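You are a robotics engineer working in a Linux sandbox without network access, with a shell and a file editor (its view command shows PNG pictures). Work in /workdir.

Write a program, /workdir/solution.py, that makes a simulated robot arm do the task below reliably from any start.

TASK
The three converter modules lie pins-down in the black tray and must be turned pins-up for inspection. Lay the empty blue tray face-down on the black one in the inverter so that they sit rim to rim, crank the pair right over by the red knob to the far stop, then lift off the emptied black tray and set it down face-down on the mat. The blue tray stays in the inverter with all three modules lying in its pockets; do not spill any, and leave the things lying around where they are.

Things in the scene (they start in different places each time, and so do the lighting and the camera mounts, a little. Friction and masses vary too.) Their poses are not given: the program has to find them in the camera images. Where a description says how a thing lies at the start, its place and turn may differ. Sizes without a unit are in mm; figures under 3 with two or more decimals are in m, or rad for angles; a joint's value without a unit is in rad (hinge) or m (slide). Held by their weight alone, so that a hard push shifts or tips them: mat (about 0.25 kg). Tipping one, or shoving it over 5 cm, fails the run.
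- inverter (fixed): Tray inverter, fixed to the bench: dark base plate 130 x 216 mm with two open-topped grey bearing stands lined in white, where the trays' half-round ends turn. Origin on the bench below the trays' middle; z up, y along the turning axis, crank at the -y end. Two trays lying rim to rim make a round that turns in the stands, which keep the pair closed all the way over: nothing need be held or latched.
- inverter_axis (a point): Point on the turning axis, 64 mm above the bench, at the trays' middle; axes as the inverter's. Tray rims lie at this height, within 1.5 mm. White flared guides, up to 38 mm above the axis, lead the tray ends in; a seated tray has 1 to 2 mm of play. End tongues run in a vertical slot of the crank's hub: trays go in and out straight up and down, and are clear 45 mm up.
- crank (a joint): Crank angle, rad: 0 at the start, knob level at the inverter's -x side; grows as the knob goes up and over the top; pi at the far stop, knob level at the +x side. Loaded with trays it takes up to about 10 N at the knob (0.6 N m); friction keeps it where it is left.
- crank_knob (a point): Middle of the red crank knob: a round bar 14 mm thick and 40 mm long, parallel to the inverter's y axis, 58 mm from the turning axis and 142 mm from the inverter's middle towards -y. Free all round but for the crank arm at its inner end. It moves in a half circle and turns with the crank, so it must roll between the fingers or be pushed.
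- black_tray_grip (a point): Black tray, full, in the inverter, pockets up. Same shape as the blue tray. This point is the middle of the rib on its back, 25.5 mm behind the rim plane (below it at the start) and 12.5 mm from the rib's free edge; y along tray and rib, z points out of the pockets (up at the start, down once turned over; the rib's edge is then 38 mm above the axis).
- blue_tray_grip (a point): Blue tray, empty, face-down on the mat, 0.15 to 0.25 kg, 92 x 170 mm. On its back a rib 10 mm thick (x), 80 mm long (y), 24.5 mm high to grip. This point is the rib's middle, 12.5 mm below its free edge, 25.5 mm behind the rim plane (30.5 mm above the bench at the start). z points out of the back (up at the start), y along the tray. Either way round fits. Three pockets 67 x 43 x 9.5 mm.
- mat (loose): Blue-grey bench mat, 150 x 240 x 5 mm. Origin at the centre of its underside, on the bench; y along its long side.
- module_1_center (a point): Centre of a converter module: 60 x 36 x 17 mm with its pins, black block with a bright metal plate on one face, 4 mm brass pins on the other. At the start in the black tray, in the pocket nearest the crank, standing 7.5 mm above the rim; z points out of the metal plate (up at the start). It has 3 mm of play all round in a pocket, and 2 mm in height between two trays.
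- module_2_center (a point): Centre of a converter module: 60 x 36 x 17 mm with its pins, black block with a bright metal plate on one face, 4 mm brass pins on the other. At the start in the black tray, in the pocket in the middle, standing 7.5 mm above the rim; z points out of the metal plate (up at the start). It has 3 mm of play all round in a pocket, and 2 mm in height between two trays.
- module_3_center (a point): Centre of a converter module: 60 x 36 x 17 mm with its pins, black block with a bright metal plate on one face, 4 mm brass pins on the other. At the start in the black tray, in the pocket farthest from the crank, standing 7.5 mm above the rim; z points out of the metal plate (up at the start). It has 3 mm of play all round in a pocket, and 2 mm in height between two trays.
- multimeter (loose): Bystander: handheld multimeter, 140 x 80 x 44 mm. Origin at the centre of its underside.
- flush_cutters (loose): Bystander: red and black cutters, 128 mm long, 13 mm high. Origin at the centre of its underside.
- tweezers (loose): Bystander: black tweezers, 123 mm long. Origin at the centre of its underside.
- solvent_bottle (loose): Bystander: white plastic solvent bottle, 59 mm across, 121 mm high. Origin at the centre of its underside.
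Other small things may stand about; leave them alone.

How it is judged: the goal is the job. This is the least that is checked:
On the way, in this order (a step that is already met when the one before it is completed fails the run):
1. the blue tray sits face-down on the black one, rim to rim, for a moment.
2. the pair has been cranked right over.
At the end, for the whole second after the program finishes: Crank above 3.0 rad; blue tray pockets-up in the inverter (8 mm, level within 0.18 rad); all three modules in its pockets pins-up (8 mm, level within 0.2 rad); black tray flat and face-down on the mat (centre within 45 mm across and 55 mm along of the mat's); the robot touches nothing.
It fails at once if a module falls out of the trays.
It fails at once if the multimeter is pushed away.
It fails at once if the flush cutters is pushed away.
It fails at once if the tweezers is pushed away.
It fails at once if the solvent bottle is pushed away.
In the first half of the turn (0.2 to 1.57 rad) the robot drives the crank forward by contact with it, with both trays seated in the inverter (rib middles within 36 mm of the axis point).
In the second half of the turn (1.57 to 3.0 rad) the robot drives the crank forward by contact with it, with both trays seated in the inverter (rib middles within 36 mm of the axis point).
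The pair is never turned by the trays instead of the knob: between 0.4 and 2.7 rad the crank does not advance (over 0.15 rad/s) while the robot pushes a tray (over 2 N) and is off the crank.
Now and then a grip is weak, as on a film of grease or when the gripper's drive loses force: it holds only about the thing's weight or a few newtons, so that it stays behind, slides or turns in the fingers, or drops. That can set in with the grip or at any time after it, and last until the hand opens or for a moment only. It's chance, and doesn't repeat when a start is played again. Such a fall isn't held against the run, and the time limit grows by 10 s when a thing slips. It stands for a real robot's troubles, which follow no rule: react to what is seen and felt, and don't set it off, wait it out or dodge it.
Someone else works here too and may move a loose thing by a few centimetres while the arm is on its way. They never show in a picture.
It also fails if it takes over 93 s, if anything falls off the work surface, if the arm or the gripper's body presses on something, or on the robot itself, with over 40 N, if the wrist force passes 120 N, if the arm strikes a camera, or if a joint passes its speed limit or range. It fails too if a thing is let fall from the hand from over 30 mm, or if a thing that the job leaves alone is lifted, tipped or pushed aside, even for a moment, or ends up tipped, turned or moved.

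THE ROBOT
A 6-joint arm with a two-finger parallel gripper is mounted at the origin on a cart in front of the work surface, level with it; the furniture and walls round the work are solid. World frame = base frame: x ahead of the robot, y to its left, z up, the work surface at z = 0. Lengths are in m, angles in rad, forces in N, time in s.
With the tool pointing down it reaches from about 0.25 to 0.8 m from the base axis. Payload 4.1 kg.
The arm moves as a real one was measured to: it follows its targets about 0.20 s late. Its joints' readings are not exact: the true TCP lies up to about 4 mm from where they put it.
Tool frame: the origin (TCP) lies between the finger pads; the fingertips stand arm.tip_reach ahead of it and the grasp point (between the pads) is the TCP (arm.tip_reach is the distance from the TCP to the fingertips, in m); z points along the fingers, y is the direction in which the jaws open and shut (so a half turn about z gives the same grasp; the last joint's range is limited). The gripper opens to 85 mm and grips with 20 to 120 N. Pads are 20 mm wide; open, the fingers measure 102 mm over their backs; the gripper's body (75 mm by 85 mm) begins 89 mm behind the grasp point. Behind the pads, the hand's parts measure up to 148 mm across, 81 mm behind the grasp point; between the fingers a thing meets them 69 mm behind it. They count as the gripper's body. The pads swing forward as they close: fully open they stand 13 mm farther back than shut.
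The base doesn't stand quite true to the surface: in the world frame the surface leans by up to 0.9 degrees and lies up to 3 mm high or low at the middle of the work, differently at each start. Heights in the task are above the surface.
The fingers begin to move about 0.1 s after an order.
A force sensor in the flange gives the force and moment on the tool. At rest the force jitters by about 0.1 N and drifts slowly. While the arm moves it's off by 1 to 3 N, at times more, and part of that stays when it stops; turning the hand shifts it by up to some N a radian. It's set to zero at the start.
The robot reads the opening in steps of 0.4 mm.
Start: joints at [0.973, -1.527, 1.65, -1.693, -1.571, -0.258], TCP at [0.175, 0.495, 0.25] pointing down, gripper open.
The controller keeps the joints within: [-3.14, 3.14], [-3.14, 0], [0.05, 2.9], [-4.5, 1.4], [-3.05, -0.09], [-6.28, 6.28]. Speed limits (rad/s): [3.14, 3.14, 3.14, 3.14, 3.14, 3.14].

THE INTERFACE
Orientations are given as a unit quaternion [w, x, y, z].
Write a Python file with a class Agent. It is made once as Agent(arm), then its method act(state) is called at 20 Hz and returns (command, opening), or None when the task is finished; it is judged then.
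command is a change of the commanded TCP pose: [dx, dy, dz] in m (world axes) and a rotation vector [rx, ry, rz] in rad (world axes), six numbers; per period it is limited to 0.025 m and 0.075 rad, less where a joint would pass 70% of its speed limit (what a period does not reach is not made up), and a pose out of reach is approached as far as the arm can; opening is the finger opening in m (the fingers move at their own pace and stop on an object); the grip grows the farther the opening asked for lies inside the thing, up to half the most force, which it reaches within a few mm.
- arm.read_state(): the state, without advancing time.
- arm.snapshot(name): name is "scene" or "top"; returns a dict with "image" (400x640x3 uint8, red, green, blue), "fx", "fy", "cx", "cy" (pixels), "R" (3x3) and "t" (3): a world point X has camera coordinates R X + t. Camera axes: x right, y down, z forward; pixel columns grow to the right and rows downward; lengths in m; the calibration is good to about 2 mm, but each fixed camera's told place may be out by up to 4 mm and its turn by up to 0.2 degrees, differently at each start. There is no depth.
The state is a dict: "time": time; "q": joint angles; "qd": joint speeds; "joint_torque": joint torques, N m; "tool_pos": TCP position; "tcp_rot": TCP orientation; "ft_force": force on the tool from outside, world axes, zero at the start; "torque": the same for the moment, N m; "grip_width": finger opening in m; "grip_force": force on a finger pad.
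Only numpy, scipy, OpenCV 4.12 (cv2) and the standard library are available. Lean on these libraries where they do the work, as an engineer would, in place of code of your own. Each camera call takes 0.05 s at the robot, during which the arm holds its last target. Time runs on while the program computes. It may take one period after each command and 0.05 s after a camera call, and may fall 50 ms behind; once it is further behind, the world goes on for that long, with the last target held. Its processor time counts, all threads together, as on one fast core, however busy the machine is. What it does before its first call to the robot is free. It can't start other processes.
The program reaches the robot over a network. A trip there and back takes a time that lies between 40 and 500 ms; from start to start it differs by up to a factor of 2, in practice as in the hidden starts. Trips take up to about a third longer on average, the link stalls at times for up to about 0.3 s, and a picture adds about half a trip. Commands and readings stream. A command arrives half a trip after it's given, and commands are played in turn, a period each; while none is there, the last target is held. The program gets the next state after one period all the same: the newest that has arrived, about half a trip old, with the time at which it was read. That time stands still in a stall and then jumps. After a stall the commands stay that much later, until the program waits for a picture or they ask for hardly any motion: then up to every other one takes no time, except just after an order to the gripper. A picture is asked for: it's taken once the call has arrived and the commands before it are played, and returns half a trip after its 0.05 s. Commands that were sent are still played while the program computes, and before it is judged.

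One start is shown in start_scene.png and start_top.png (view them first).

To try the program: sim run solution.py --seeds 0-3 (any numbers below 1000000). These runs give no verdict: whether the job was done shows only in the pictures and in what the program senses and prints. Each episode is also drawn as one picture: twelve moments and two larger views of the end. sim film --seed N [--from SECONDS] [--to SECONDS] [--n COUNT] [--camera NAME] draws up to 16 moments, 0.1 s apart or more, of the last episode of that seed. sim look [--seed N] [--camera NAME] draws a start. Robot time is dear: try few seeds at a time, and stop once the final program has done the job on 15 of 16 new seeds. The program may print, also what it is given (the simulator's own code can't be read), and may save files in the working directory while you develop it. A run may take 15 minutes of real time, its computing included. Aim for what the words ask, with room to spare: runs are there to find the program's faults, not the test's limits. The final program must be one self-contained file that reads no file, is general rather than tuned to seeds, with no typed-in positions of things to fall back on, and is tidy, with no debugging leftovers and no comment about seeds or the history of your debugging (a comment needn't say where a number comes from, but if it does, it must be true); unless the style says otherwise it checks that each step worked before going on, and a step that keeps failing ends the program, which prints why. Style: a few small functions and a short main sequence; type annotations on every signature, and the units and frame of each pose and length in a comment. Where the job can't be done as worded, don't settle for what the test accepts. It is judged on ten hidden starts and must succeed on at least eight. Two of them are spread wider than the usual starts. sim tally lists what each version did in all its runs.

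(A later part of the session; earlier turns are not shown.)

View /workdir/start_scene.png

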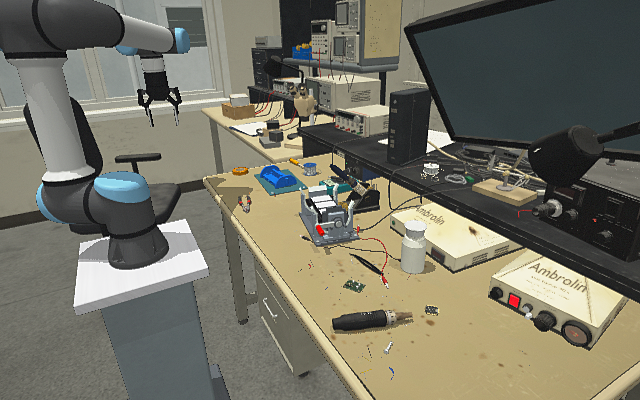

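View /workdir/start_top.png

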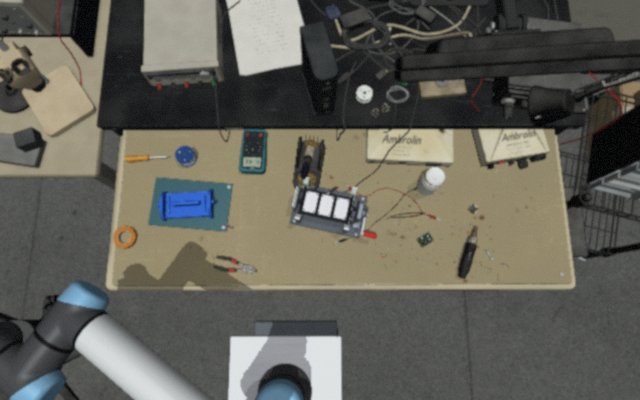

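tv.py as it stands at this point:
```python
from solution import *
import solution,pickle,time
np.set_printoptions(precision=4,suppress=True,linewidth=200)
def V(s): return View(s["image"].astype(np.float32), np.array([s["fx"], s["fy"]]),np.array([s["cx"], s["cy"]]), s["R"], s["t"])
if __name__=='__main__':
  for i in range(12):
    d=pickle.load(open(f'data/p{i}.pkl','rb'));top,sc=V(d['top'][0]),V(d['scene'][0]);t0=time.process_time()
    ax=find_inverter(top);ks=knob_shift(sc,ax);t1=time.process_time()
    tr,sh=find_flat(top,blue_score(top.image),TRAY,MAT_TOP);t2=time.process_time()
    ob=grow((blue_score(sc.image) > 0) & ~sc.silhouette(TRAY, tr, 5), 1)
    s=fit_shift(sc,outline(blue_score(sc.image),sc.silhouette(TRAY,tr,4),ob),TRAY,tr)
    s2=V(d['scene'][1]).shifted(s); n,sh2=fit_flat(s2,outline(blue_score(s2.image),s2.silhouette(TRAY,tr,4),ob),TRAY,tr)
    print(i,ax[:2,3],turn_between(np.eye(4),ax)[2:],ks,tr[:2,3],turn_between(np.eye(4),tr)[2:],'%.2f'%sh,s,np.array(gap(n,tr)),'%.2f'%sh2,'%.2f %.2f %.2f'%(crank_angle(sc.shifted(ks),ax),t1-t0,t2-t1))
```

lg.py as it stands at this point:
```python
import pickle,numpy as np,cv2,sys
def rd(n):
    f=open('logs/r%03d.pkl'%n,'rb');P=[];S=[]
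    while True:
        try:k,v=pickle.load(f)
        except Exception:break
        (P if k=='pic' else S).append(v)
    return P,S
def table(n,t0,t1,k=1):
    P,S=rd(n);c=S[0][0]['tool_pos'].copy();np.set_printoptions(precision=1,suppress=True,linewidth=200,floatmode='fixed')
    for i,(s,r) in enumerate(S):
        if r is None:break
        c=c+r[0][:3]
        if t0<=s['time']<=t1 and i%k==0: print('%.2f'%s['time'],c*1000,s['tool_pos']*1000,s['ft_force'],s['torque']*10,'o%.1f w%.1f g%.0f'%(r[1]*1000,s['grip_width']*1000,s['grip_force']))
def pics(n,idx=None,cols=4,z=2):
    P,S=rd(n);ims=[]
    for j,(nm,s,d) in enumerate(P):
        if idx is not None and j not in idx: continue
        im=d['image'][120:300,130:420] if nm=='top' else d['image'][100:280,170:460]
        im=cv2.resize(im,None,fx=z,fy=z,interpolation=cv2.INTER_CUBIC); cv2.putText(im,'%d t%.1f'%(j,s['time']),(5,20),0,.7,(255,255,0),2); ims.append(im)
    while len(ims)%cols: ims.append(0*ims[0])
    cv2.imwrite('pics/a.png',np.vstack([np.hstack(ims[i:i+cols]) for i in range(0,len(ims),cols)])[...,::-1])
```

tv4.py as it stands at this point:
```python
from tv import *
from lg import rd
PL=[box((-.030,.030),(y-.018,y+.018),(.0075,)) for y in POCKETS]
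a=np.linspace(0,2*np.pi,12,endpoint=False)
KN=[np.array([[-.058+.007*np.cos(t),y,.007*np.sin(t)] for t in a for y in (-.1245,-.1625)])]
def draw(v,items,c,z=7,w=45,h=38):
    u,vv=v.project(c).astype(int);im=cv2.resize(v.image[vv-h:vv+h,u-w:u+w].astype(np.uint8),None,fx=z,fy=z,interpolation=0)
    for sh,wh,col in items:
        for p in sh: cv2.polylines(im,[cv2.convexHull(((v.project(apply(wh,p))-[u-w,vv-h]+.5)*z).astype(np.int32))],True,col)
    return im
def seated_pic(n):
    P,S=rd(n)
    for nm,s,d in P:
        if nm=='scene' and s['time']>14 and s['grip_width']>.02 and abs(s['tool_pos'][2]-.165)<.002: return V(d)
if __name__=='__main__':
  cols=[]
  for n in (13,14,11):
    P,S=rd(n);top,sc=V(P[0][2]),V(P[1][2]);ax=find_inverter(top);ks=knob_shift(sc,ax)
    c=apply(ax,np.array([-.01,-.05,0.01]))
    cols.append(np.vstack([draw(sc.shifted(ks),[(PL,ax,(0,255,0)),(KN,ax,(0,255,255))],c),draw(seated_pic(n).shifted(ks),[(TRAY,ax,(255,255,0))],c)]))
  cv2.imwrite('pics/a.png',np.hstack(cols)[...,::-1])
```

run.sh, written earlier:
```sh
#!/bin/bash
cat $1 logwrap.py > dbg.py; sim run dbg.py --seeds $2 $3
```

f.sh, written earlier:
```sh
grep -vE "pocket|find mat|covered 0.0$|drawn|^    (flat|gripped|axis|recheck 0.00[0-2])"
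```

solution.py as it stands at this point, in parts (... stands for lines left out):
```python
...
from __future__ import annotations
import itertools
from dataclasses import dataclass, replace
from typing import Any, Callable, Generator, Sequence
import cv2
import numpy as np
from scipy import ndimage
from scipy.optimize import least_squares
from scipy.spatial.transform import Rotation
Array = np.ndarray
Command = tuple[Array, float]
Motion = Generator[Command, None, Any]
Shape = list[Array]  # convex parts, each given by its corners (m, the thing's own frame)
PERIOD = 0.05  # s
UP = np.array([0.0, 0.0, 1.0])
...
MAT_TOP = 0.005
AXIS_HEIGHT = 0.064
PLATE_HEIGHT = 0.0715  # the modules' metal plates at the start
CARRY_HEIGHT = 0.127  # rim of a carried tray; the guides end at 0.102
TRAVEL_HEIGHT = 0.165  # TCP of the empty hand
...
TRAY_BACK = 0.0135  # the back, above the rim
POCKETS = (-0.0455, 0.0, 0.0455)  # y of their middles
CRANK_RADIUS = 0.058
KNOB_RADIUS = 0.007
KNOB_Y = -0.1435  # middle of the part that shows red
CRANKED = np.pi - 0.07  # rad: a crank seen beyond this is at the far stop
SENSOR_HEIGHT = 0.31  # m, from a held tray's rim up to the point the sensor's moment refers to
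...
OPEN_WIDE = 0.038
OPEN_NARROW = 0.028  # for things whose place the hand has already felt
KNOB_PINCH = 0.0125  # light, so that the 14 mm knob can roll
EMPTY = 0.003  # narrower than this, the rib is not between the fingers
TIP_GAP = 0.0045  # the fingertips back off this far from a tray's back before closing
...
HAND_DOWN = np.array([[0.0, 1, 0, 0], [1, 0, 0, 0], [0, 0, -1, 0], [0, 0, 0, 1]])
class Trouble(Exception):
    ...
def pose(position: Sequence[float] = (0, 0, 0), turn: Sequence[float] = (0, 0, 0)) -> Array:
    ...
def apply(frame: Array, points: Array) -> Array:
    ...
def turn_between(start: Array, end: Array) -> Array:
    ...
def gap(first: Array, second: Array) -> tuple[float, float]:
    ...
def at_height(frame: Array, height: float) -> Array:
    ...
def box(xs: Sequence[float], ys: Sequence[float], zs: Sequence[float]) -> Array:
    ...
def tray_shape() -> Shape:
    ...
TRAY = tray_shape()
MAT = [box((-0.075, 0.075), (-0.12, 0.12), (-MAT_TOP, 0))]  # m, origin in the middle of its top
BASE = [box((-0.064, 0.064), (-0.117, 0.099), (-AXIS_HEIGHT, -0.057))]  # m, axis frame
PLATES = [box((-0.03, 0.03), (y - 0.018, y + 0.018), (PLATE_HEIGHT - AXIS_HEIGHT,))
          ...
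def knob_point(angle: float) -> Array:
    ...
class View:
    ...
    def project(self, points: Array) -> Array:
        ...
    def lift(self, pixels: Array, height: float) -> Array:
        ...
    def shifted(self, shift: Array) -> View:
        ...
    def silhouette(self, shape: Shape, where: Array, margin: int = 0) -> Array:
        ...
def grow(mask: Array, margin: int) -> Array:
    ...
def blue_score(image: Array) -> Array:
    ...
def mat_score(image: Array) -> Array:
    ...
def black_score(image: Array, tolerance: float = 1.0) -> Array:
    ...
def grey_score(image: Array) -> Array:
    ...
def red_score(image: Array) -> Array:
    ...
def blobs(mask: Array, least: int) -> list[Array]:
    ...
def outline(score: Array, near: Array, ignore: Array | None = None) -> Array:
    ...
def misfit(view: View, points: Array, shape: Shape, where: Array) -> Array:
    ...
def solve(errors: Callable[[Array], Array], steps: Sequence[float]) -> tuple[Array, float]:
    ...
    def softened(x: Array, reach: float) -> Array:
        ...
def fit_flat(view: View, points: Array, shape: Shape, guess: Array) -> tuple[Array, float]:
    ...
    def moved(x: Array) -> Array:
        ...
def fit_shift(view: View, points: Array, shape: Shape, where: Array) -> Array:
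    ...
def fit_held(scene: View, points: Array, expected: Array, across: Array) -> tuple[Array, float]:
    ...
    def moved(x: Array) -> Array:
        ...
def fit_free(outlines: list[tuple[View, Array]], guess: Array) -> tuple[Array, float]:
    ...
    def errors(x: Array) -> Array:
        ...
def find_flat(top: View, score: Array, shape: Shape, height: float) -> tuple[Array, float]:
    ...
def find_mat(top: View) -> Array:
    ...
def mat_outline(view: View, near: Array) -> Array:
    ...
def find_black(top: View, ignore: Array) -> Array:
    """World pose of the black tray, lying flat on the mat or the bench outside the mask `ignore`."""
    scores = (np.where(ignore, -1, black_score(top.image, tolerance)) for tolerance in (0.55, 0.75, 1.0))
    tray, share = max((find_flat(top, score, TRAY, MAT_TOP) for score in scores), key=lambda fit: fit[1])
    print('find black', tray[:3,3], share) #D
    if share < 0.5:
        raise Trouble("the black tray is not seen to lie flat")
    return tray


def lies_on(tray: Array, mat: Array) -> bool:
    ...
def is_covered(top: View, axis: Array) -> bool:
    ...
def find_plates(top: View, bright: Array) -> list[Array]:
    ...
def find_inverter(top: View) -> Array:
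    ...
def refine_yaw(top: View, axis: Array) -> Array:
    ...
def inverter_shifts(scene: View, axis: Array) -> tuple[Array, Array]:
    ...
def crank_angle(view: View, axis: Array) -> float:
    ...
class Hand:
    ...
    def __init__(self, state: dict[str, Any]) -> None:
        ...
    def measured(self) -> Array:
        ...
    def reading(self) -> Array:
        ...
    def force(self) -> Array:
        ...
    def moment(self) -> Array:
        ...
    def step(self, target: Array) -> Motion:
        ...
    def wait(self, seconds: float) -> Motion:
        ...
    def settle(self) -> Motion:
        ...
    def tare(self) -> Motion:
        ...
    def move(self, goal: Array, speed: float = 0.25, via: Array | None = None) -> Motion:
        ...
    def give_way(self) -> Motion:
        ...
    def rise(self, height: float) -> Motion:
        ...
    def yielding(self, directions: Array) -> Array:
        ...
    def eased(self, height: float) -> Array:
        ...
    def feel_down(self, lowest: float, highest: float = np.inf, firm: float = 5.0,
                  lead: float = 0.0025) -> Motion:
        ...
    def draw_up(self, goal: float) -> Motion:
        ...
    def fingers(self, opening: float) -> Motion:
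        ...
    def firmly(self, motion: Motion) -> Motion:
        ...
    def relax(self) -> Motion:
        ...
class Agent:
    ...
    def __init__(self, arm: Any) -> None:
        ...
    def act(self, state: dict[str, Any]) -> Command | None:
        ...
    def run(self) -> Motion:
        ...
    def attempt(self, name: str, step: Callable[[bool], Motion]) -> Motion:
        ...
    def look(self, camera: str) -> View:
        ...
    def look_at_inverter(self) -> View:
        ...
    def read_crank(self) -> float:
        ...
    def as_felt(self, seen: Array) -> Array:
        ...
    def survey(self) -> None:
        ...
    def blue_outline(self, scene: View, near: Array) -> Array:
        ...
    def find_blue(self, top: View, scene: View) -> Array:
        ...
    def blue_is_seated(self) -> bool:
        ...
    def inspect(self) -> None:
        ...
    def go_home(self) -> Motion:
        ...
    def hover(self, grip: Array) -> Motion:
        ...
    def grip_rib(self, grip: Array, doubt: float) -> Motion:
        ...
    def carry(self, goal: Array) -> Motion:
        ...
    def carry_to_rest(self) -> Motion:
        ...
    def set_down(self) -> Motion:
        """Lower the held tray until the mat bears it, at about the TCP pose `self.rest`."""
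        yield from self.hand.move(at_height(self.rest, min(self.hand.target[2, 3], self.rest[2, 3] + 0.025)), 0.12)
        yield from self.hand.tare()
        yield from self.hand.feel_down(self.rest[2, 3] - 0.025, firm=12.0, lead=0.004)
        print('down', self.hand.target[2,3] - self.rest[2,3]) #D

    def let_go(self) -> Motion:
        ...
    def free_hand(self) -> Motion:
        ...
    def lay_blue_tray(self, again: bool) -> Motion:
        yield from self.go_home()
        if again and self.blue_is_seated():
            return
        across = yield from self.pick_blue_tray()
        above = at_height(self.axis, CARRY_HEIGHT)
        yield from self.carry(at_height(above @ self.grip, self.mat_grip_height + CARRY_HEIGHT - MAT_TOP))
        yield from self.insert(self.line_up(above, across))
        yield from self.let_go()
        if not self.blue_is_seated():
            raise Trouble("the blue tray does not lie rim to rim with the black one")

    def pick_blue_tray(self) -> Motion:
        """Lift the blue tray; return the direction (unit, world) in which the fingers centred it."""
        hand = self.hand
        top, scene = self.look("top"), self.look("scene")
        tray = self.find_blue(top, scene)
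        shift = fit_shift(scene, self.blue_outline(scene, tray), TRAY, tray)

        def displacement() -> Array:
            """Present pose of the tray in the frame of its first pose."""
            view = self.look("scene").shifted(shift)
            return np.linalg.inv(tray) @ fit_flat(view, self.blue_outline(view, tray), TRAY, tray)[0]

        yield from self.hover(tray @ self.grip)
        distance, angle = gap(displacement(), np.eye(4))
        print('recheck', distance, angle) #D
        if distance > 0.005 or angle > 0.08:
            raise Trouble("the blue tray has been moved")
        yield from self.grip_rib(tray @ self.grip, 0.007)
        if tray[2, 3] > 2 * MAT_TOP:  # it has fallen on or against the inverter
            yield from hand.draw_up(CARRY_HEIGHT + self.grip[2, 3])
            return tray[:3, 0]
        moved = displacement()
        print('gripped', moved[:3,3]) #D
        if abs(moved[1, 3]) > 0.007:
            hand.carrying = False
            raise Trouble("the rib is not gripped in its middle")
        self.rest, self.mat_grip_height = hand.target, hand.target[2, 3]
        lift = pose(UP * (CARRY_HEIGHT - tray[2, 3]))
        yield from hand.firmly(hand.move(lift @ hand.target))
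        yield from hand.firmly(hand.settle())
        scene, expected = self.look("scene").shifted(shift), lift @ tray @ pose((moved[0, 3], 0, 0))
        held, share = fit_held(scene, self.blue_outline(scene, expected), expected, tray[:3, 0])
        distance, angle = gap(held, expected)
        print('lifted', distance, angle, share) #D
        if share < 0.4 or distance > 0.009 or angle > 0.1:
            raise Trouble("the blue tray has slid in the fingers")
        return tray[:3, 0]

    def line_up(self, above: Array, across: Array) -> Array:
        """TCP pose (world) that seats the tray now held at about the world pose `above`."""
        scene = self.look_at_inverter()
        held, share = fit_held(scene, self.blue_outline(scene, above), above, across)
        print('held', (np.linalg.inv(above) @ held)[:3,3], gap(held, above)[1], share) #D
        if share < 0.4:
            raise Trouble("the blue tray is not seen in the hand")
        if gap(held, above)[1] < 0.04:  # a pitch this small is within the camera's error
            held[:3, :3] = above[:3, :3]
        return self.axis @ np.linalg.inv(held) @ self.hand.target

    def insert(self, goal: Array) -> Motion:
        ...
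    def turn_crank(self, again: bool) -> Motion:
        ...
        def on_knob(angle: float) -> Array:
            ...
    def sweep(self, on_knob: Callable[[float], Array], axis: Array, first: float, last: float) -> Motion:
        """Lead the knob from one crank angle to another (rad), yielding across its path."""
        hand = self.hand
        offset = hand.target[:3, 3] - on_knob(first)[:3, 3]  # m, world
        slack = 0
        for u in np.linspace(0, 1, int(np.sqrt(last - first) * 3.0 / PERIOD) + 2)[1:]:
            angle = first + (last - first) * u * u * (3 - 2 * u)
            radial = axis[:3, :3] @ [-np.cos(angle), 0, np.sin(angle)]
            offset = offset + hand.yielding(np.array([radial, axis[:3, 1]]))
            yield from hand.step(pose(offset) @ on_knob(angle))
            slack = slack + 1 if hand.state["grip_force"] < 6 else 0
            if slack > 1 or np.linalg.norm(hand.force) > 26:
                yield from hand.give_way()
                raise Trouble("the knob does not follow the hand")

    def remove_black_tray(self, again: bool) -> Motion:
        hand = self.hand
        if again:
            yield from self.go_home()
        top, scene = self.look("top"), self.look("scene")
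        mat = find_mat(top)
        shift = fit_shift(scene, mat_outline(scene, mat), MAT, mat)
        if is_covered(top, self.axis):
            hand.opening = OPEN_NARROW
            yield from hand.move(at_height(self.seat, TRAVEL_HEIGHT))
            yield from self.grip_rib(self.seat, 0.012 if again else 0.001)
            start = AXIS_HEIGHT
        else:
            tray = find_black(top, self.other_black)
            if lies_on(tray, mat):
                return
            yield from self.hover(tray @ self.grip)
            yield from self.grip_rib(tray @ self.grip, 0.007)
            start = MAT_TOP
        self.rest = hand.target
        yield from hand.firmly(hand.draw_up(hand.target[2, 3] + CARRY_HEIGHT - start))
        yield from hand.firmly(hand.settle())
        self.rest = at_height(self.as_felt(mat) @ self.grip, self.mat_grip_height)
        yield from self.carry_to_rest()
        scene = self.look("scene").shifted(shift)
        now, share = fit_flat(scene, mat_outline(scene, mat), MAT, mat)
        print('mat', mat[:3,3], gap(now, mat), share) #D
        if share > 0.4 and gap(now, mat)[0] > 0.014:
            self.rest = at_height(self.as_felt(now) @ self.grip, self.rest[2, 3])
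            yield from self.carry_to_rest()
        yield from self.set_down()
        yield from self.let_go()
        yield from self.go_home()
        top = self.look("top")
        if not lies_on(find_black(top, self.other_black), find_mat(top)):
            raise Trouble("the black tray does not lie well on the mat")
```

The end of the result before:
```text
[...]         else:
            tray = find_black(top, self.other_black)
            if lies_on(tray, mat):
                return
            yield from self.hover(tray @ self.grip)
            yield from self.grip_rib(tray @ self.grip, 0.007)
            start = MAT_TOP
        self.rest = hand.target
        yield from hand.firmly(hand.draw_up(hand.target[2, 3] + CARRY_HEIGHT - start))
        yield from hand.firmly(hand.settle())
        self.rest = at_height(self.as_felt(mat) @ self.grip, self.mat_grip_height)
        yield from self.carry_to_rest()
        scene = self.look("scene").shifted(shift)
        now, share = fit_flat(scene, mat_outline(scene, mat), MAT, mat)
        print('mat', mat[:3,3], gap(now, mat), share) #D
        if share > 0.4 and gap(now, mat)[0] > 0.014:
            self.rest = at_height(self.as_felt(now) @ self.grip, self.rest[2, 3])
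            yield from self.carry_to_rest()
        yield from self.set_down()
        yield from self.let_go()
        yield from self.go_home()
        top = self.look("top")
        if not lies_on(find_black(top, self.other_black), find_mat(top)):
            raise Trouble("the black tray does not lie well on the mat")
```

```bash
cd /workdir; python3 - <<'E'
s=open('solution.py').read()
def rep(a,b):
    global s
    assert s.count(a)==1,(s.count(a),a)
    s=s.replace(a,b)
def between(a,b,new):
    global s
    i=s.index(a);j=s.index(b,i) if b else len(s);s=s[:i]+new+s[j:]
rep("(0.55, 0.75, 1.0))","(0.55, 0.75, 1.0, 1.25))")
rep('''        above = at_height(self.axis, CARRY_HEIGHT)
        yield from self.carry(at_height(above @ self.grip, self.mat_grip_height + CARRY_HEIGHT - MAT_TOP))
        yield from self.insert(self.line_up(above, across))
''','''        yield from self.carry(at_height(self.seat, self.mat_grip_height + CARRY_HEIGHT - MAT_TOP))
        yield from self.insert(self.line_up(across))
''')
rep('''    def line_up(self, above: Array, across: Array) -> Array:
        """TCP pose (world) that seats the tray now held at about the world pose `above`."""
        scene = self.look_at_inverter()
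''','''    def line_up(self, across: Array) -> Array:
        """TCP pose (world) that seats the tray held over the inverter, off along `across` (unit, world)."""
        scene, above = self.look_at_inverter(), at_height(self.axis, CARRY_HEIGHT)
''')
rep("if gap(held, above)[1] < 0.04:","if gap(held, above)[1] < 0.06:")
rep('''        self.rest, self.mat_grip_height = hand.target, hand.target[2, 3]
''','''        # Closing has drawn the tray to where the hand really is, which shows the arm's error.
        self.seat = pose(-moved[0, 3] * tray[:3, 0]) @ self.axis @ self.grip
        self.rest, self.mat_grip_height = hand.target, hand.target[2, 3]
''')
between("    def remove_black_tray(",None,'''    def remove_black_tray(self, again: bool) -> Motion:
        if again:
            yield from self.go_home()
        top, scene = self.look("top"), self.look("scene")
        mat = find_mat(top)
        fallen = None if is_covered(top, self.axis) else find_black(top, self.other_black)
        if fallen is not None and lies_on(fallen, mat):
            return
        shift = fit_shift(scene, mat_outline(scene, mat), MAT, mat)
        yield from self.pick_black_tray(fallen, again)
        yield from self.put_on_mat(mat, shift)
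        yield from self.go_home()
        top = self.look("top")
        if not lies_on(find_black(top, self.other_black), find_mat(top)):
            raise Trouble("the black tray does not lie well on the mat")

    def pick_black_tray(self, fallen: Array | None, again: bool) -> Motion:
        """Lift the black tray out of the inverter, or from the world pose to which it has fallen."""
        hand = self.hand
        if fallen is None:
            hand.opening = OPEN_NARROW
            yield from hand.move(at_height(self.seat, TRAVEL_HEIGHT))
            yield from self.grip_rib(self.seat, 0.012 if again else 0.001)
        else:
            yield from self.hover(fallen @ self.grip)
            yield from self.grip_rib(fallen @ self.grip, 0.007)
        self.rest = hand.target
        lift = CARRY_HEIGHT - (AXIS_HEIGHT if fallen is None else MAT_TOP)  # m
        yield from hand.firmly(hand.draw_up(hand.target[2, 3] + lift))
        yield from hand.firmly(hand.settle())

    def put_on_mat(self, mat: Array, shift: Array) -> Motion:
        """Set the held tray down on the mat, last seen at the world pose `mat`.

        `shift` (px) is the scene camera's correction there, for a second look on arrival.
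        """
        self.rest = at_height(self.as_felt(mat) @ self.grip, self.mat_grip_height)
        yield from self.carry_to_rest()
        scene = self.look("scene").shifted(shift)
        now, share = fit_flat(scene, mat_outline(scene, mat), MAT, mat)
        print('mat', mat[:3,3], gap(now, mat), share) #D
        if share > 0.4 and gap(now, mat)[0] > 0.014:
            self.rest = at_height(self.as_felt(now) @ self.grip, self.mat_grip_height)
            yield from self.carry_to_rest()
        yield from self.set_down()
        yield from self.let_go()
''')
rep('''        yield from self.hand.move(at_height(self.rest, min(self.hand.target[2, 3], self.rest[2, 3] + 0.025)), 0.12)
''','''        start = min(self.hand.target[2, 3], self.rest[2, 3] + 0.025)  # m, world; the tray may hang low
        yield from self.hand.move(at_height(self.rest, start), 0.12)
''')
rep("until the mat bears it, at","until it is borne, at")
open('solution.py','w').write(s)
E
cat > tv7.py <<'E'
from tv import *
from lg import rd
import solution; solution.print=lambda *a:None
np.set_printoptions(precision=1)
for n in [15,16,17,18,21,23,24,25,26,27,28]:
    P=rd(n)[0];T=[V(d) for nm,s,d in P if nm=='top'];top=T[-1];t0=T[0]
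    tr,_=find_flat(t0,blue_score(t0.image),TRAY,MAT_TOP)
    ob=grow(ndimage.binary_opening(black_score(t0.image) > 0, np.ones((4, 4))), 2)&~t0.silhouette(TRAY, tr, 8)
    sh=[round(find_flat(top,np.where(ob,-1,black_score(top.image,t)),TRAY,MAT_TOP)[1],2) for t in (.55,.75,1,1.25)]
    s0,s1=V(P[3][2]),V(P[4][2]);obl=grow((blue_score(s0.image) > 0) & ~s0.silhouette(TRAY, tr, 5), 1)
    bo=lambda v,p:outline(blue_score(v.image),v.silhouette(TRAY,p,4),obl)
    s1=s1.shifted(fit_shift(s0,bo(s0,tr),TRAY,tr))
    D=[(.03,0,0),(-.03,0,0),(0,.03,0),(0,-.03,0)]
    e=[gap(fit_flat(s1,bo(s1,pose(d)@tr),TRAY,pose(d)@tr)[0],pose(d)@tr)[0]*1000 for d in D]
    mt,ms0,ms1=V(P[-5][2]),V(P[-4][2]),V(P[-3][2]);mat=find_mat(mt);ms1=ms1.shifted(fit_shift(ms0,mat_outline(ms0,mat),MAT,mat))
    r=[fit_flat(ms1,mat_outline(ms1,pose(d)@mat),MAT,pose(d)@mat) for d in D]
    print(n,sh,np.array(e),np.array([gap(x[0],mat)[0]*1000 for x in r]),[round(x[1],2) for x in r])
E
python3 tv7.py
```

```text
15 [0.39, 0.39, 0.78, 0.98] [30.4 29.6 30.4 29.6] [1.5 1.5 1.4 1.4] [0.98, 0.98, 0.98, 0.98]
16 [0.47, 0.56, 0.91, 0.73] [29.8 30.1 29.4 30.5] [2.8 9.7 9.8 1.9] [0.59, 0.59, 0.57, 0.59]
17 [0.56, 0.72, 0.99, 0.94] [30.  30.1 29.8 30.2] [0.8 0.5 0.6 0.5] [0.75, 0.94, 0.94, 0.94]
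18 [0.98, 0.64, 0.29, 0.18] [29.9 30.2 28.6 31.4] [5.1 7.4 6.6 1.5] [0.52, 0.55, 0.58, 0.47]
21 [0.5, 0.81, 0.99, 0.86] [29.7 30.4 28.3 31.6] [6.5 7.8 7.3 7.7] [0.48, 0.47, 0.46, 0.47]
23 [0.26, 0.73, 0.97, 0.89] [28.8 31.4 31.1 28.4] [ 2.2  2.2 22.8  1.3] [0.53, 0.53, 0.39, 0.5]
24 [0.78, 0.99, 0.98, 0.75] [30.1 29.9 29.7 30.3] [2.7 2.1 3.  1.2] [0.69, 0.73, 0.73, 0.66]
25 [0.42, 0.5, 0.83, 0.81] [29.9 30.1 29.4 30.6] [3.3 3.3 3.1 3.2] [0.79, 0.79, 0.8, 0.79]
26 [0.49, 0.57, 0.82, 0.98] [29.9 30.1 29.1 30.8] [2.  2.  1.9 2. ] [0.75, 0.74, 0.76, 0.75]
27 [0.43, 0.46, 0.85, 0.83] [29.9 30.1 29.4 30.5] [3.7 4.2 4.4 3.6] [0.81, 0.81, 0.81, 0.81]
28 [0.45, 0.49, 0.59, 0.97] [30.  30.  29.9 30.1] [27.8  6.1  6.3  6. ] [0.2, 0.81, 0.8, 0.81]
```

```bash
cd /workdir; python3 - <<'E'
s=open('solution.py').read()
for a,b in [("            slack = slack + 1 if","            if first==0 and angle>0.6: hand.opening=0.03\n            slack = slack + 1 if"),
 ("        lift = CARRY_HEIGHT - (AXIS","        if not again: yield from hand.draw_up(hand.target[2,3]+0.05); raise Trouble('injected weak grip')\n        lift = CARRY_HEIGHT - (AXIS")]:
    assert s.count(a)==1; s=s.replace(a,b)
open('fi1.py','w').write(s)
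E
./run.sh fi1.py 30 | bash f.sh; ./run.sh solution.py 41,106,151 | bash f.sh
```

```text
seed 30: ran (73.39 s, 0.49 s of it while the program computed)
  peaks (forces smoothed over 0.04 s; joint_speed as a share of its limit): {'wrist_N': 44.38, 'joint_speed': 0.39}
  printed:
    LOG logs/r029.pkl
    yaw -0.002888140523099304 0.9531914893617022
    touch -0.002911297092304685 0.005984 62.38693971186876 [ 0.7035  0.4285 -0.0414]
    lifted 0.0010682227551674832 0.02663380889393863 0.8040540540540541
    held [ 0.0019 -0.0007 -0.0002] 0.030957611414344225 0.7692307692307693
    seat [-0.      0.0024  0.    ] 0.0 18.1167
    seated? [ 0.0004 -0.0005  0.0013] 0.01899743606500522 0.6637168141592921
    25.0 s, turning the crank: the knob does not follow the hand.
    stop 35.5 0.000563799905877134
    angle 3.1399999999999983
    touch 0.0014724502199547629 0.0056099999999999995 62.05572844482958 [ 0.3846  0.3823 -1.964 ]
    42.8 s, taking the black tray off: injected weak grip.
    down -0.00038670645008753723
    touch 0.0008267326390459656 0.005984 62.177549369225744 [ 0.549   0.1243 -1.9387]
    mat [0.5106 0.2316 0.005 ] (0.0032420931969826287, 0.0027954403850020512) 0.9318181818181818
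    down 0.0002579716996379336
    find black [0.5085 0.2332 0.005 ] 0.9807692307692307
    Done: the three modules lie pins-up in the blue tray.
1 run
seed 41: ran (36.35 s, 0.15 s of it while the program computed)
  peaks (forces smoothed over 0.04 s; joint_speed as a share of its limit): {'wrist_N': 22.32, 'joint_speed': 0.32}
  printed:
    LOG logs/r032.pkl
    yaw -0.0022690329410710273 0.8721461187214612
    touch -0.0027244563937509486 0.005984 62.42703677737154 [0.3987 0.2953 0.3284]
    lifted 0.0013298931381217401 0.031274032861884384 0.7391304347826086
    held [ 0.0089 -0.0017 -0.0068] 0.025542507502167387 0.6074380165289256
    ledge 19.025 [0.004  0.0023 0.0172] [2.6926 1.2618 7.5074] [-0.0268 -0.0214 -0.    ]
    ledge 21.075 [0.0053 0.0022 0.0107] [0.4153 0.6649 5.6007] [ 0.0013 -0.0442 -0.    ]
    ledge 22.875 [0.005  0.0021 0.0094] [1.3634 0.3865 7.7711] [ 0.0021 -0.0004 -0.    ]
    ledge 24.825 [0.0049 0.002  0.0081] [1.2737 1.1556 7.404 ] [ 0.0035 -0.031  -0.    ]
    seat [0.0044 0.002  0.0079] -0.0006691593540414153 26.425
    seated? [0.003  0.0037 0.0077] 0.13584183065941888 0.40869565217391307
    27.9 s, laying the blue tray on: the blue tray does not lie rim to rim with the black one.
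    seated? [0.0027 0.0035 0.0079] 0.12860962491672126 0.4469026548672566
    free [ 0.0054 -0.0012  0.03  ] [-0.4  0.   0. ] 0.0
    31.7 s, laying the blue tray on: the blue tray is not seen to lie back-up.
    seated? [0.003  0.0037 0.0075] 0.13696289152853924 0.4194915254237288
    free [ 0.0054 -0.0012  0.03  ] [-0.4  0.   0. ] 0.0
    32.6 s, laying the blue tray on: the blue tray is not seen to lie back-up.
    seated? [0.0027 0.0034 0.008 ] 0.1279986589969849 0.4497816593886463
    free [ 0.0054 -0.0012  0.03  ] [-0.4  0.   0. ] 0.0
    33.4 s, laying the blue tray on: the blue tray is not seen to lie back-up.
    seated? [0.0027 0.0035 0.0079] 0.12951674498390614 0.4434782608695652
    free [ 0.0054 -0.0012  0.03  ] [-0.4  0.   0. ] 0.0
    34.3 s, laying the blue tray on: the blue tray is not seen to lie back-up.
    Stopped: laying the blue tray on keeps failing.
seed 106: ran (48.63 s, 0.39 s of it while the program computed)
  peaks (forces smoothed over 0.04 s; joint_speed as a share of its limit): {'wrist_N': 31.17, 'joint_speed': 0.3}
  printed:
    LOG logs/r030.pkl
    yaw -0.004955931806502461 0.9375
    touch 0.0020918852300831417 0.005984 62.42992562474683 [ 0.5163  0.1902 -0.095 ]
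    lifted 0.0006220590793293236 0.009777137618742703 0.782312925170068
    held [ 0.0003 -0.0004  0.0048] 0.014900495611040584 0.7473684210526316
    seat [ 0.0005  0.0025 -0.0002] 0.0 16.3167
    seated? [0.0009 0.0001 0.0007] 0.004945894163702748 0.6648936170212766
    stop 29.5 0.0027932403424733854
    angle 3.1399999999999983
    touch 0.0016374091891973724 0.0056099999999999995 62.133679878750456 [ 1.3054 -0.5191 -2.0944]
    mat [0.5432 0.2123 0.005 ] (0.003431601824662176, 0.005391579397512487) 0.6377358490566037
    down 0.0017432854171986409
    find black [0.5456 0.2142 0.005 ] 0.935064935064935
    Done: the three modules lie pins-up in the blue tray.
seed 151: ran (90.04 s, 0.47 s of it while the program computed)
  peaks (forces smoothed over 0.04 s; joint_speed as a share of its limit): {'wrist_N': 39.7, 'joint_speed': 0.31}
  printed:
    LOG logs/r031.pkl
    yaw 0.011440765774460154 0.8693693693693694
    touch -0.004824332948551724 0.005984 62.40379356779158 [ 0.6681 -0.0522  0.2672]
    lifted 0.0011975977267656046 0.015516157781040077 0.7569444444444444
    held [ 0.0064 -0.0014 -0.0027] 0.020825219039651306 0.7688172043010753
    ledge 16.125 [0.0009 0.0022 0.0168] [ 2.3484  2.6058 11.7933] [ 0.0047 -0.0494 -0.    ]
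    ledge 17.8333 [0.0007 0.0023 0.0168] [ 1.5931  1.9442 13.4468] [ 0.0149 -0.0347 -0.    ]
    ledge 19.6333 [0.0007 0.0024 0.0168] [ 1.474   1.5263 13.2025] [ 0.0182 -0.0314 -0.    ]
    ledge 21.4333 [0.0007 0.0025 0.0168] [ 1.9325  1.958  12.855 ] [ 0.0051 -0.0449 -0.    ]
    ledge 23.225 [0.0007 0.0027 0.0168] [ 2.1902  1.8141 13.3739] [ 0.0064 -0.0355 -0.    ]
    ledge 25.1333 [0.0007 0.0028 0.0168] [ 2.2265  1.3654 13.611 ] [-0.0114 -0.0254 -0.    ]
    25.8 s, laying the blue tray on: the blue tray does not go into the inverter.
    down -0.000131535657572103
    seated? [-0.0347 -0.0061  0.0591] 0.22909651055836833 0.417910447761194
    touch -0.004827926258341907 0.005984 62.407025434076786 [0.8495 0.1846 0.3663]
    lifted 0.0009213246939188535 0.02116823911258052 0.7708333333333334
    held [ 0.0064 -0.0013 -0.0027] 0.020247984770022077 0.7880434782608695
    ledge 52.6417 [0.001  0.0022 0.0168] [ 1.9789  2.5664 13.5438] [-0.0011 -0.0383 -0.    ]
    ledge 54.5917 [0.0025 0.0023 0.0132] [ 2.4073 -0.8093 10.7807] [-0.0289  0.0578 -0.    ]
    seat [ 0.0033  0.0026 -0.0038] -0.0003763109374201357 57.1917
    seated? [ 0.0037  0.     -0.0028] 0.00024656845923686887 0.6534653465346535
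    stop 70.0917 0.0032207539654390965
    angle 3.1199999999999983
    touch 0.001653701269901331 0.0056099999999999995 62.02578093856573 [ 2.0513  0.0315 -2.6239]
    mat [0.5123 0.228  0.005 ] (0.003247594302409972, 0.0016461288292231307) 0.5390625
    down 0.0014308032032940218
    find black [0.5096 0.2293 0.005 ] 0.9666666666666667
    Done: the three modules lie pins-up in the blue tray.
3 run
```

```bash
cd /workdir; cat > tv8.py <<'E'
from tv4 import *
import solution; solution.print=lambda *a:None
np.set_printoptions(precision=1,floatmode='fixed')
def contrast(scene,axis,k,reach=3):
    g=np.log(scene.image.min(2)+20)
    def ring(m):
        xs=np.linspace(-.027,.027,19);ys=np.linspace(-.015,.015,21)
        p=[(x,s*(.018+m)) for x in xs for s in(-1,1)]+[(s*(.03+m),y) for y in ys for s in (-1,1)]
        return scene.project(apply(axis,np.array([(x,y+c,.0075) for x,y in p for c in POCKETS])))
    S=k+np.array(list(itertools.product(np.arange(-reach,reach,.15),repeat=2)))
    f=lambda P:ndimage.map_coordinates(g,(S[:,None]+P)[...,::-1].transpose(2,0,1),order=1)
    sc=np.clip(f(ring(-M))-f(ring(M)),-.2,CL).mean(1)
    w=np.maximum(sc-.9*sc.max(),0)
    return w@S/w.sum()
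data=[]
for n in [3,5,6,7,9,10,11,12,13,14,15,16,17,18,19,20,21,23,24,25,26,27,28,29,30,31,32]:
    P,S=rd(n);top,sc=V(P[0][2]),V(P[1][2]);ax=find_inverter(top);ks,ps=inverter_shifts(sc,ax)
    v=[V(d) for nm,s,d in P if nm=='scene' and s['time']>14 and s['grip_width']>.02 and abs(s['tool_pos'][2]-.165)<.002 and np.linalg.norm(s['tool_pos'][:2]-ax[:2,3])<.03]
    v=v[0];pts=outline(blue_score(v.image),v.silhouette(TRAY,ax,4));truth=ks+fit_shift(v.shifted(ks),pts,TRAY,ax)
    data.append((n,sc,ax,ks,ps,truth))
for M,CL in ((.003,.8),(.003,.5),(.002,.8),(.004,.8),(.003,2)):
    R=np.array([np.r_[ks-t,ps-t,contrast(sc,ax,ks)-t] for n,sc,ax,ks,ps,t in data])
    if (M,CL)==(.003,.8):
        for d,r in zip(data,R):print(d[0],r)
    print(M,CL,np.round(R[:-1].mean(0),2).tolist(),np.round(R[:-1].std(0),2).tolist())
M,CL=.003,.8
for i in range(12,24):
    d=pickle.load(open(f'data/p{i}.pkl','rb'));top,sc=V(d['top'][0]),V(d['scene'][0]);ax=find_inverter(top);ks,ps=inverter_shifts(sc,ax);print(i,ps-ks,contrast(sc,ax,ks)-ks)
from lg import pics,table
P,S=rd(32);ax=data[-1][2]
cv2.imwrite('pics/a.png',np.hstack([draw(V(P[j][2]).shifted(contrast(data[-1][1],ax,data[-1][3])),[(TRAY,A,(255,255,0))],ax[:3,3]+UP*.03) for j,A in ((7,at_height(ax,.127)),(8,ax))]+[draw(V(P[10][2]),[(TRAY,ax,(255,255,0))],ax[:3,3])])[...,::-1])
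table(32,17.5,27,4)
E
python3 tv8.py
```

View /workdir/pics/a.png

```text
3 [-0.2 -0.5 -0.0 -0.0 -0.2  0.1]
5 [-0.5 -0.3  0.1  0.0  0.1  0.1]
6 [-0.4 -1.2  0.6  0.3  0.1  0.3]
7 [-0.2 -1.0 -0.4 -0.5  0.0  0.4]
9 [-0.3 -1.2  0.4  0.2  0.3  0.2]
10 [-0.1 -1.3  0.3  0.2  0.2  0.2]
11 [-0.2 -0.1 -0.3  0.0 -0.1 -0.0]
12 [-0.5 -0.9  0.1  0.4  0.1  0.5]
13 [-0.5 -1.3 -1.9 -1.0 -0.4 -0.0]
14 [-0.9 -0.4  0.2  0.4  0.1  0.4]
15 [-0.8 -0.7  0.2  0.1  0.2  0.1]
16 [-1.0 -1.0 -0.9 -0.3  0.1  0.7]
17 [-0.1 -1.1 -1.4 -0.8  0.1  0.2]
18 [-0.7 -0.9 -0.0  0.5 -0.0  0.5]
19 [-0.1 -1.2  0.2  0.2  0.4  0.2]
20 [-0.8 -0.5 -0.6  0.2 -0.5  0.2]
21 [-1.0 -1.6 -1.4 -0.9 -0.2 -0.1]
23 [-0.2 -2.0 -0.7 -0.5 -0.5  0.5]
24 [-0.1 -0.9 -0.1 -0.1  0.1 -0.1]
25 [-0.3 -1.3 -0.3  0.0 -0.5  0.1]
26 [-1.0 -1.2 -0.2  0.4 -0.3  0.4]
27 [-0.8 -0.9 -0.1  0.1 -0.1  0.0]
28 [-0.8 -0.8 -0.9 -0.8 -0.3  0.3]
29 [-0.6 -1.2 -0.2  0.2 -0.1  0.3]
30 [ 0.1 -0.6 -0.2  0.3 -0.1  0.4]
31 [-0.5 -0.4 -1.1 -0.6  0.2  0.4]
32 [1.3 1.9 0.4 2.6 1.5 3.6]
0.003 0.8 [-0.48, -0.94, -0.33, -0.07, -0.04, 0.24] [0.33, 0.41, 0.6, 0.44, 0.24, 0.2]
0.003 0.5 [-0.48, -0.94, -0.33, -0.07, -0.05, 0.23] [0.33, 0.41, 0.6, 0.44, 0.24, 0.21]
0.002 0.8 [-0.48, -0.94, -0.33, -0.07, -0.04, 0.26] [0.33, 0.41, 0.6, 0.44, 0.25, 0.2]
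0.004 0.8 [-0.48, -0.94, -0.33, -0.07, -0.07, 0.23] [0.33, 0.41, 0.6, 0.44, 0.27, 0.2]
0.003 2 [-0.48, -0.94, -0.33, -0.07, -0.13, 0.28] [0.33, 0.41, 0.6, 0.44, 0.27, 0.18]
12 [-0.3  0.9] [-0.2  0.9]
13 [-0.9  0.7] [0.2 1.7]
14 [-0.0  1.8] [-0.1  1.7]
15 [0.3 1.1] [0.3 1.1]
16 [0.3 1.5] [0.2 1.6]
17 [0.3 1.1] [0.5 1.1]
18 [-0.3  1.1] [0.4 2.5]
19 [-0.5 -0.1] [0.7 0.8]
20 [0.5 1.0] [0.5 1.0]
21 [-0.1  0.7] [0.4 1.7]
22 [0.2 0.5] [0.2 0.6]
23 [0.3 0.6] [0.2 0.6]
17.57 [629.4 -63.2 121.2] [629.7 -63.2 123.5] [ 5.9 -0.5  2.1] [  2.3 -18.3  -1.3] o0.0 w7.1 g42
17.77 [629.7 -63.2 121.9] [629.9 -63.2 123.2] [4.6 0.3 4.6] [  2.9 -14.1  -1.6] o0.0 w7.1 g42
17.98 [629.9 -63.2 121.1] [630.2 -63.2 122.4] [ 5.4 -0.1  3.6] [  2.8 -14.9  -2.2] o0.0 w7.1 g42
18.18 [630.1 -63.1 120.9] [630.4 -63.2 122.2] [ 4.4 -0.0  4.7] [  2.7 -12.3  -2.4] o0.0 w7.1 g42
18.38 [630.3 -63.1 120.5] [630.6 -63.1 121.8] [ 3.5 -0.1  4.5] [  2.5 -10.9  -2.7] o0.0 w7.1 g43
18.57 [630.5 -63.1 120.2] [630.8 -63.1 121.5] [3.3 0.1 4.6] [  2.5 -10.4  -2.9] o0.0 w7.1 g43
18.77 [630.6 -63.1 119.9] [630.9 -63.1 121.2] [ 2.8 -0.1  5.7] [ 2.3 -7.9 -3.0] o0.0 w7.1 g43
18.98 [630.7 -63.0 119.5] [631.0 -63.1 120.8] [ 2.5 -0.4  5.6] [ 1.7 -6.5 -2.9] o0.0 w7.1 g43
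19.18 [630.7 -63.0 122.4] [631.1 -63.1 120.5] [ 1.8 -0.2  6.0] [ 1.4 -5.8 -2.7] o0.0 w7.1 g43
19.38 [631.4 -62.9 122.8] [631.0 -63.1 120.8] [ 2.5 -0.7  0.4] [ 0.8 -9.1 -2.2] o0.0 w7.1 g43
19.57 [631.9 -62.9 122.8] [630.8 -63.0 122.2] [ 0.5 -0.9 -1.6] [ 0.1 -2.1 -0.5] o0.0 w7.1 g42
19.77 [631.9 -62.9 120.8] [631.4 -62.9 122.5] [-0.2 -1.2 -1.9] [-0.4  0.0  0.1] o0.0 w7.1 g42
19.98 [631.9 -62.9 118.8] [631.7 -62.8 122.3] [-0.4 -1.4 -2.0] [-0.4  0.1  0.1] o0.0 w7.1 g42
20.18 [631.9 -62.9 118.6] [632.0 -62.9 120.3] [ 2.1 -1.0 -2.2] [-0.3 -5.5  0.3] o0.0 w7.1 g41
20.38 [631.9 -62.9 115.3] [631.9 -62.8 118.8] [ 2.1 -1.0 -1.6] [ 0.0 -5.7  0.5] o0.0 w7.1 g39
20.57 [632.0 -62.9 114.0] [632.1 -62.9 117.5] [ 2.4 -1.5  0.0] [-1.4 -5.4  0.0] o0.0 w7.1 g39
20.77 [632.0 -62.9 114.5] [632.2 -62.9 115.8] [ 0.9 -0.3  5.5] [ 0.6 -1.6  0.0] o0.0 w7.1 g42
20.98 [632.0 -62.9 112.9] [632.3 -63.0 114.2] [ 0.1 -1.1  6.0] [-0.8 -0.3  0.0] o0.0 w7.1 g43
21.18 [632.0 -62.9 115.0] [632.3 -63.0 114.2] [ 0.3 -1.1  5.2] [-0.6 -0.5  0.1] o0.0 w7.1 g43
21.38 [631.6 -62.9 116.2] [632.3 -63.0 113.9] [ 0.4 -1.3  4.0] [-1.0 -1.4  0.1] o0.0 w7.1 g43
21.57 [630.9 -63.0 116.2] [632.0 -62.9 115.2] [ 0.7 -0.9 -2.1] [-0.6 -2.2  0.5] o0.0 w7.1 g42
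21.77 [630.9 -63.0 115.2] [631.5 -62.9 116.0] [ 3.0 -1.0 -2.3] [-0.1 -9.2  1.1] o0.0 w7.1 g42
21.98 [631.1 -63.0 112.8] [631.3 -63.0 116.3] [ 4.4 -0.8 -1.5] [  0.6 -13.0   1.4] o0.0 w7.1 g42
22.18 [631.3 -63.0 113.5] [631.6 -63.0 114.8] [4.7 0.1 4.3] [  2.7 -13.2   0.5] o0.0 w7.1 g43
22.38 [631.5 -63.0 112.2] [631.8 -63.1 113.5] [ 3.4 -0.9  6.0] [  1.0 -10.2   0.2] o0.0 w7.1 g44
22.57 [631.6 -63.0 112.2] [631.9 -63.0 113.5] [ 2.6 -0.8  5.3] [ 1.5 -7.6  0.1] o0.0 w7.1 g44
22.77 [631.7 -63.0 111.8] [632.0 -63.1 113.1] [ 1.4 -1.1  5.8] [ 0.9 -5.1  0.1] o0.0 w7.1 g44
22.98 [631.7 -63.0 113.8] [632.1 -63.1 112.8] [ 1.5 -0.7  5.6] [ 0.6 -3.9  0.1] o0.0 w7.1 g43
23.18 [631.3 -63.1 115.0] [632.1 -63.1 112.7] [ 1.8 -1.5  2.8] [ 0.0 -5.7  0.2] o0.0 w7.1 g42
23.38 [630.5 -63.2 115.0] [631.7 -63.0 114.0] [ 2.0 -1.3 -2.2] [-1.1 -5.8  0.8] o0.0 w7.1 g41
23.57 [630.5 -63.2 115.0] [631.3 -63.1 114.9] [ 4.6 -1.2 -2.0] [ -0.2 -14.6   1.4] o0.0 w7.1 g41
23.77 [630.8 -63.2 111.7] [631.1 -63.1 115.2] [ 6.0 -1.1 -1.8] [  0.6 -18.4   1.7] o0.0 w7.1 g41
23.98 [631.1 -63.2 110.7] [631.3 -63.1 114.2] [ 5.8 -0.6  2.9] [  2.1 -18.1   1.0] o0.0 w7.1 g41
24.18 [631.3 -63.2 111.5] [631.6 -63.2 112.8] [ 4.0 -0.1  5.7] [  2.0 -13.1   0.4] o0.0 w7.1 g42
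24.38 [631.5 -63.2 111.2] [631.7 -63.2 112.5] [ 3.2 -0.4  3.9] [  1.6 -10.3   0.4] o0.0 w7.1 g42
24.57 [631.6 -63.2 110.8] [631.9 -63.2 112.1] [ 2.0 -0.3  5.7] [ 1.7 -6.6  0.1] o0.0 w7.1 g43
24.77 [631.6 -63.2 110.5] [632.0 -63.2 111.8] [ 1.3 -0.4  5.7] [ 1.1 -4.6  0.1] o0.0 w7.1 g43
24.98 [631.6 -63.2 113.4] [632.1 -63.2 111.4] [ 0.9 -0.7  6.3] [ 0.5 -3.7  0.1] o0.0 w7.1 g43
25.18 [630.8 -63.3 113.7] [631.9 -63.2 111.7] [ 2.0 -0.6  0.6] [ 0.4 -7.0  0.2] o0.0 w7.1 g43
25.38 [630.4 -63.3 113.7] [631.6 -63.2 113.1] [ 2.7 -1.0 -2.3] [-0.9 -7.6  1.0] o0.0 w7.1 g42
25.57 [630.5 -63.3 112.7] [631.2 -63.3 113.7] [ 5.7 -0.9 -1.8] [  0.3 -17.0   1.8] o0.0 w7.1 g42
25.77 [630.8 -63.3 110.4] [631.0 -63.3 113.9] [ 6.3 -0.9 -1.3] [  1.0 -19.1   1.9] o0.0 w7.1 g42
25.98 [631.1 -63.3 111.2] [631.4 -63.2 112.5] [5.4 0.6 5.6] [  3.7 -17.0   0.7] o0.0 w7.1 g43
26.18 [631.3 -63.3 110.3] [631.6 -63.3 111.6] [ 3.7 -0.3  4.9] [  2.2 -13.5   0.5] o0.0 w7.1 g42
26.38 [631.5 -63.3 111.4] [631.8 -63.3 111.4] [ 2.8 -0.3  5.3] [ 2.1 -8.9  0.3] o0.0 w7.1 g42
26.57 [631.5 -63.3 111.4] [631.9 -63.3 111.1] [ 1.8 -0.5  5.2] [ 1.6 -6.7  0.1] o28.0 w7.1 g42
26.77 [631.5 -63.3 111.4] [631.4 -63.3 111.2] [-0.5 -1.0  0.4] [-0.3  0.3 -0.0] o28.0 w24.3 g0
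26.98 [631.5 -63.3 116.1] [631.5 -63.3 111.4] [-0.1 -0.6  0.0] [-0.4  0.3  0.1] o28.0 w28.0 g0
```

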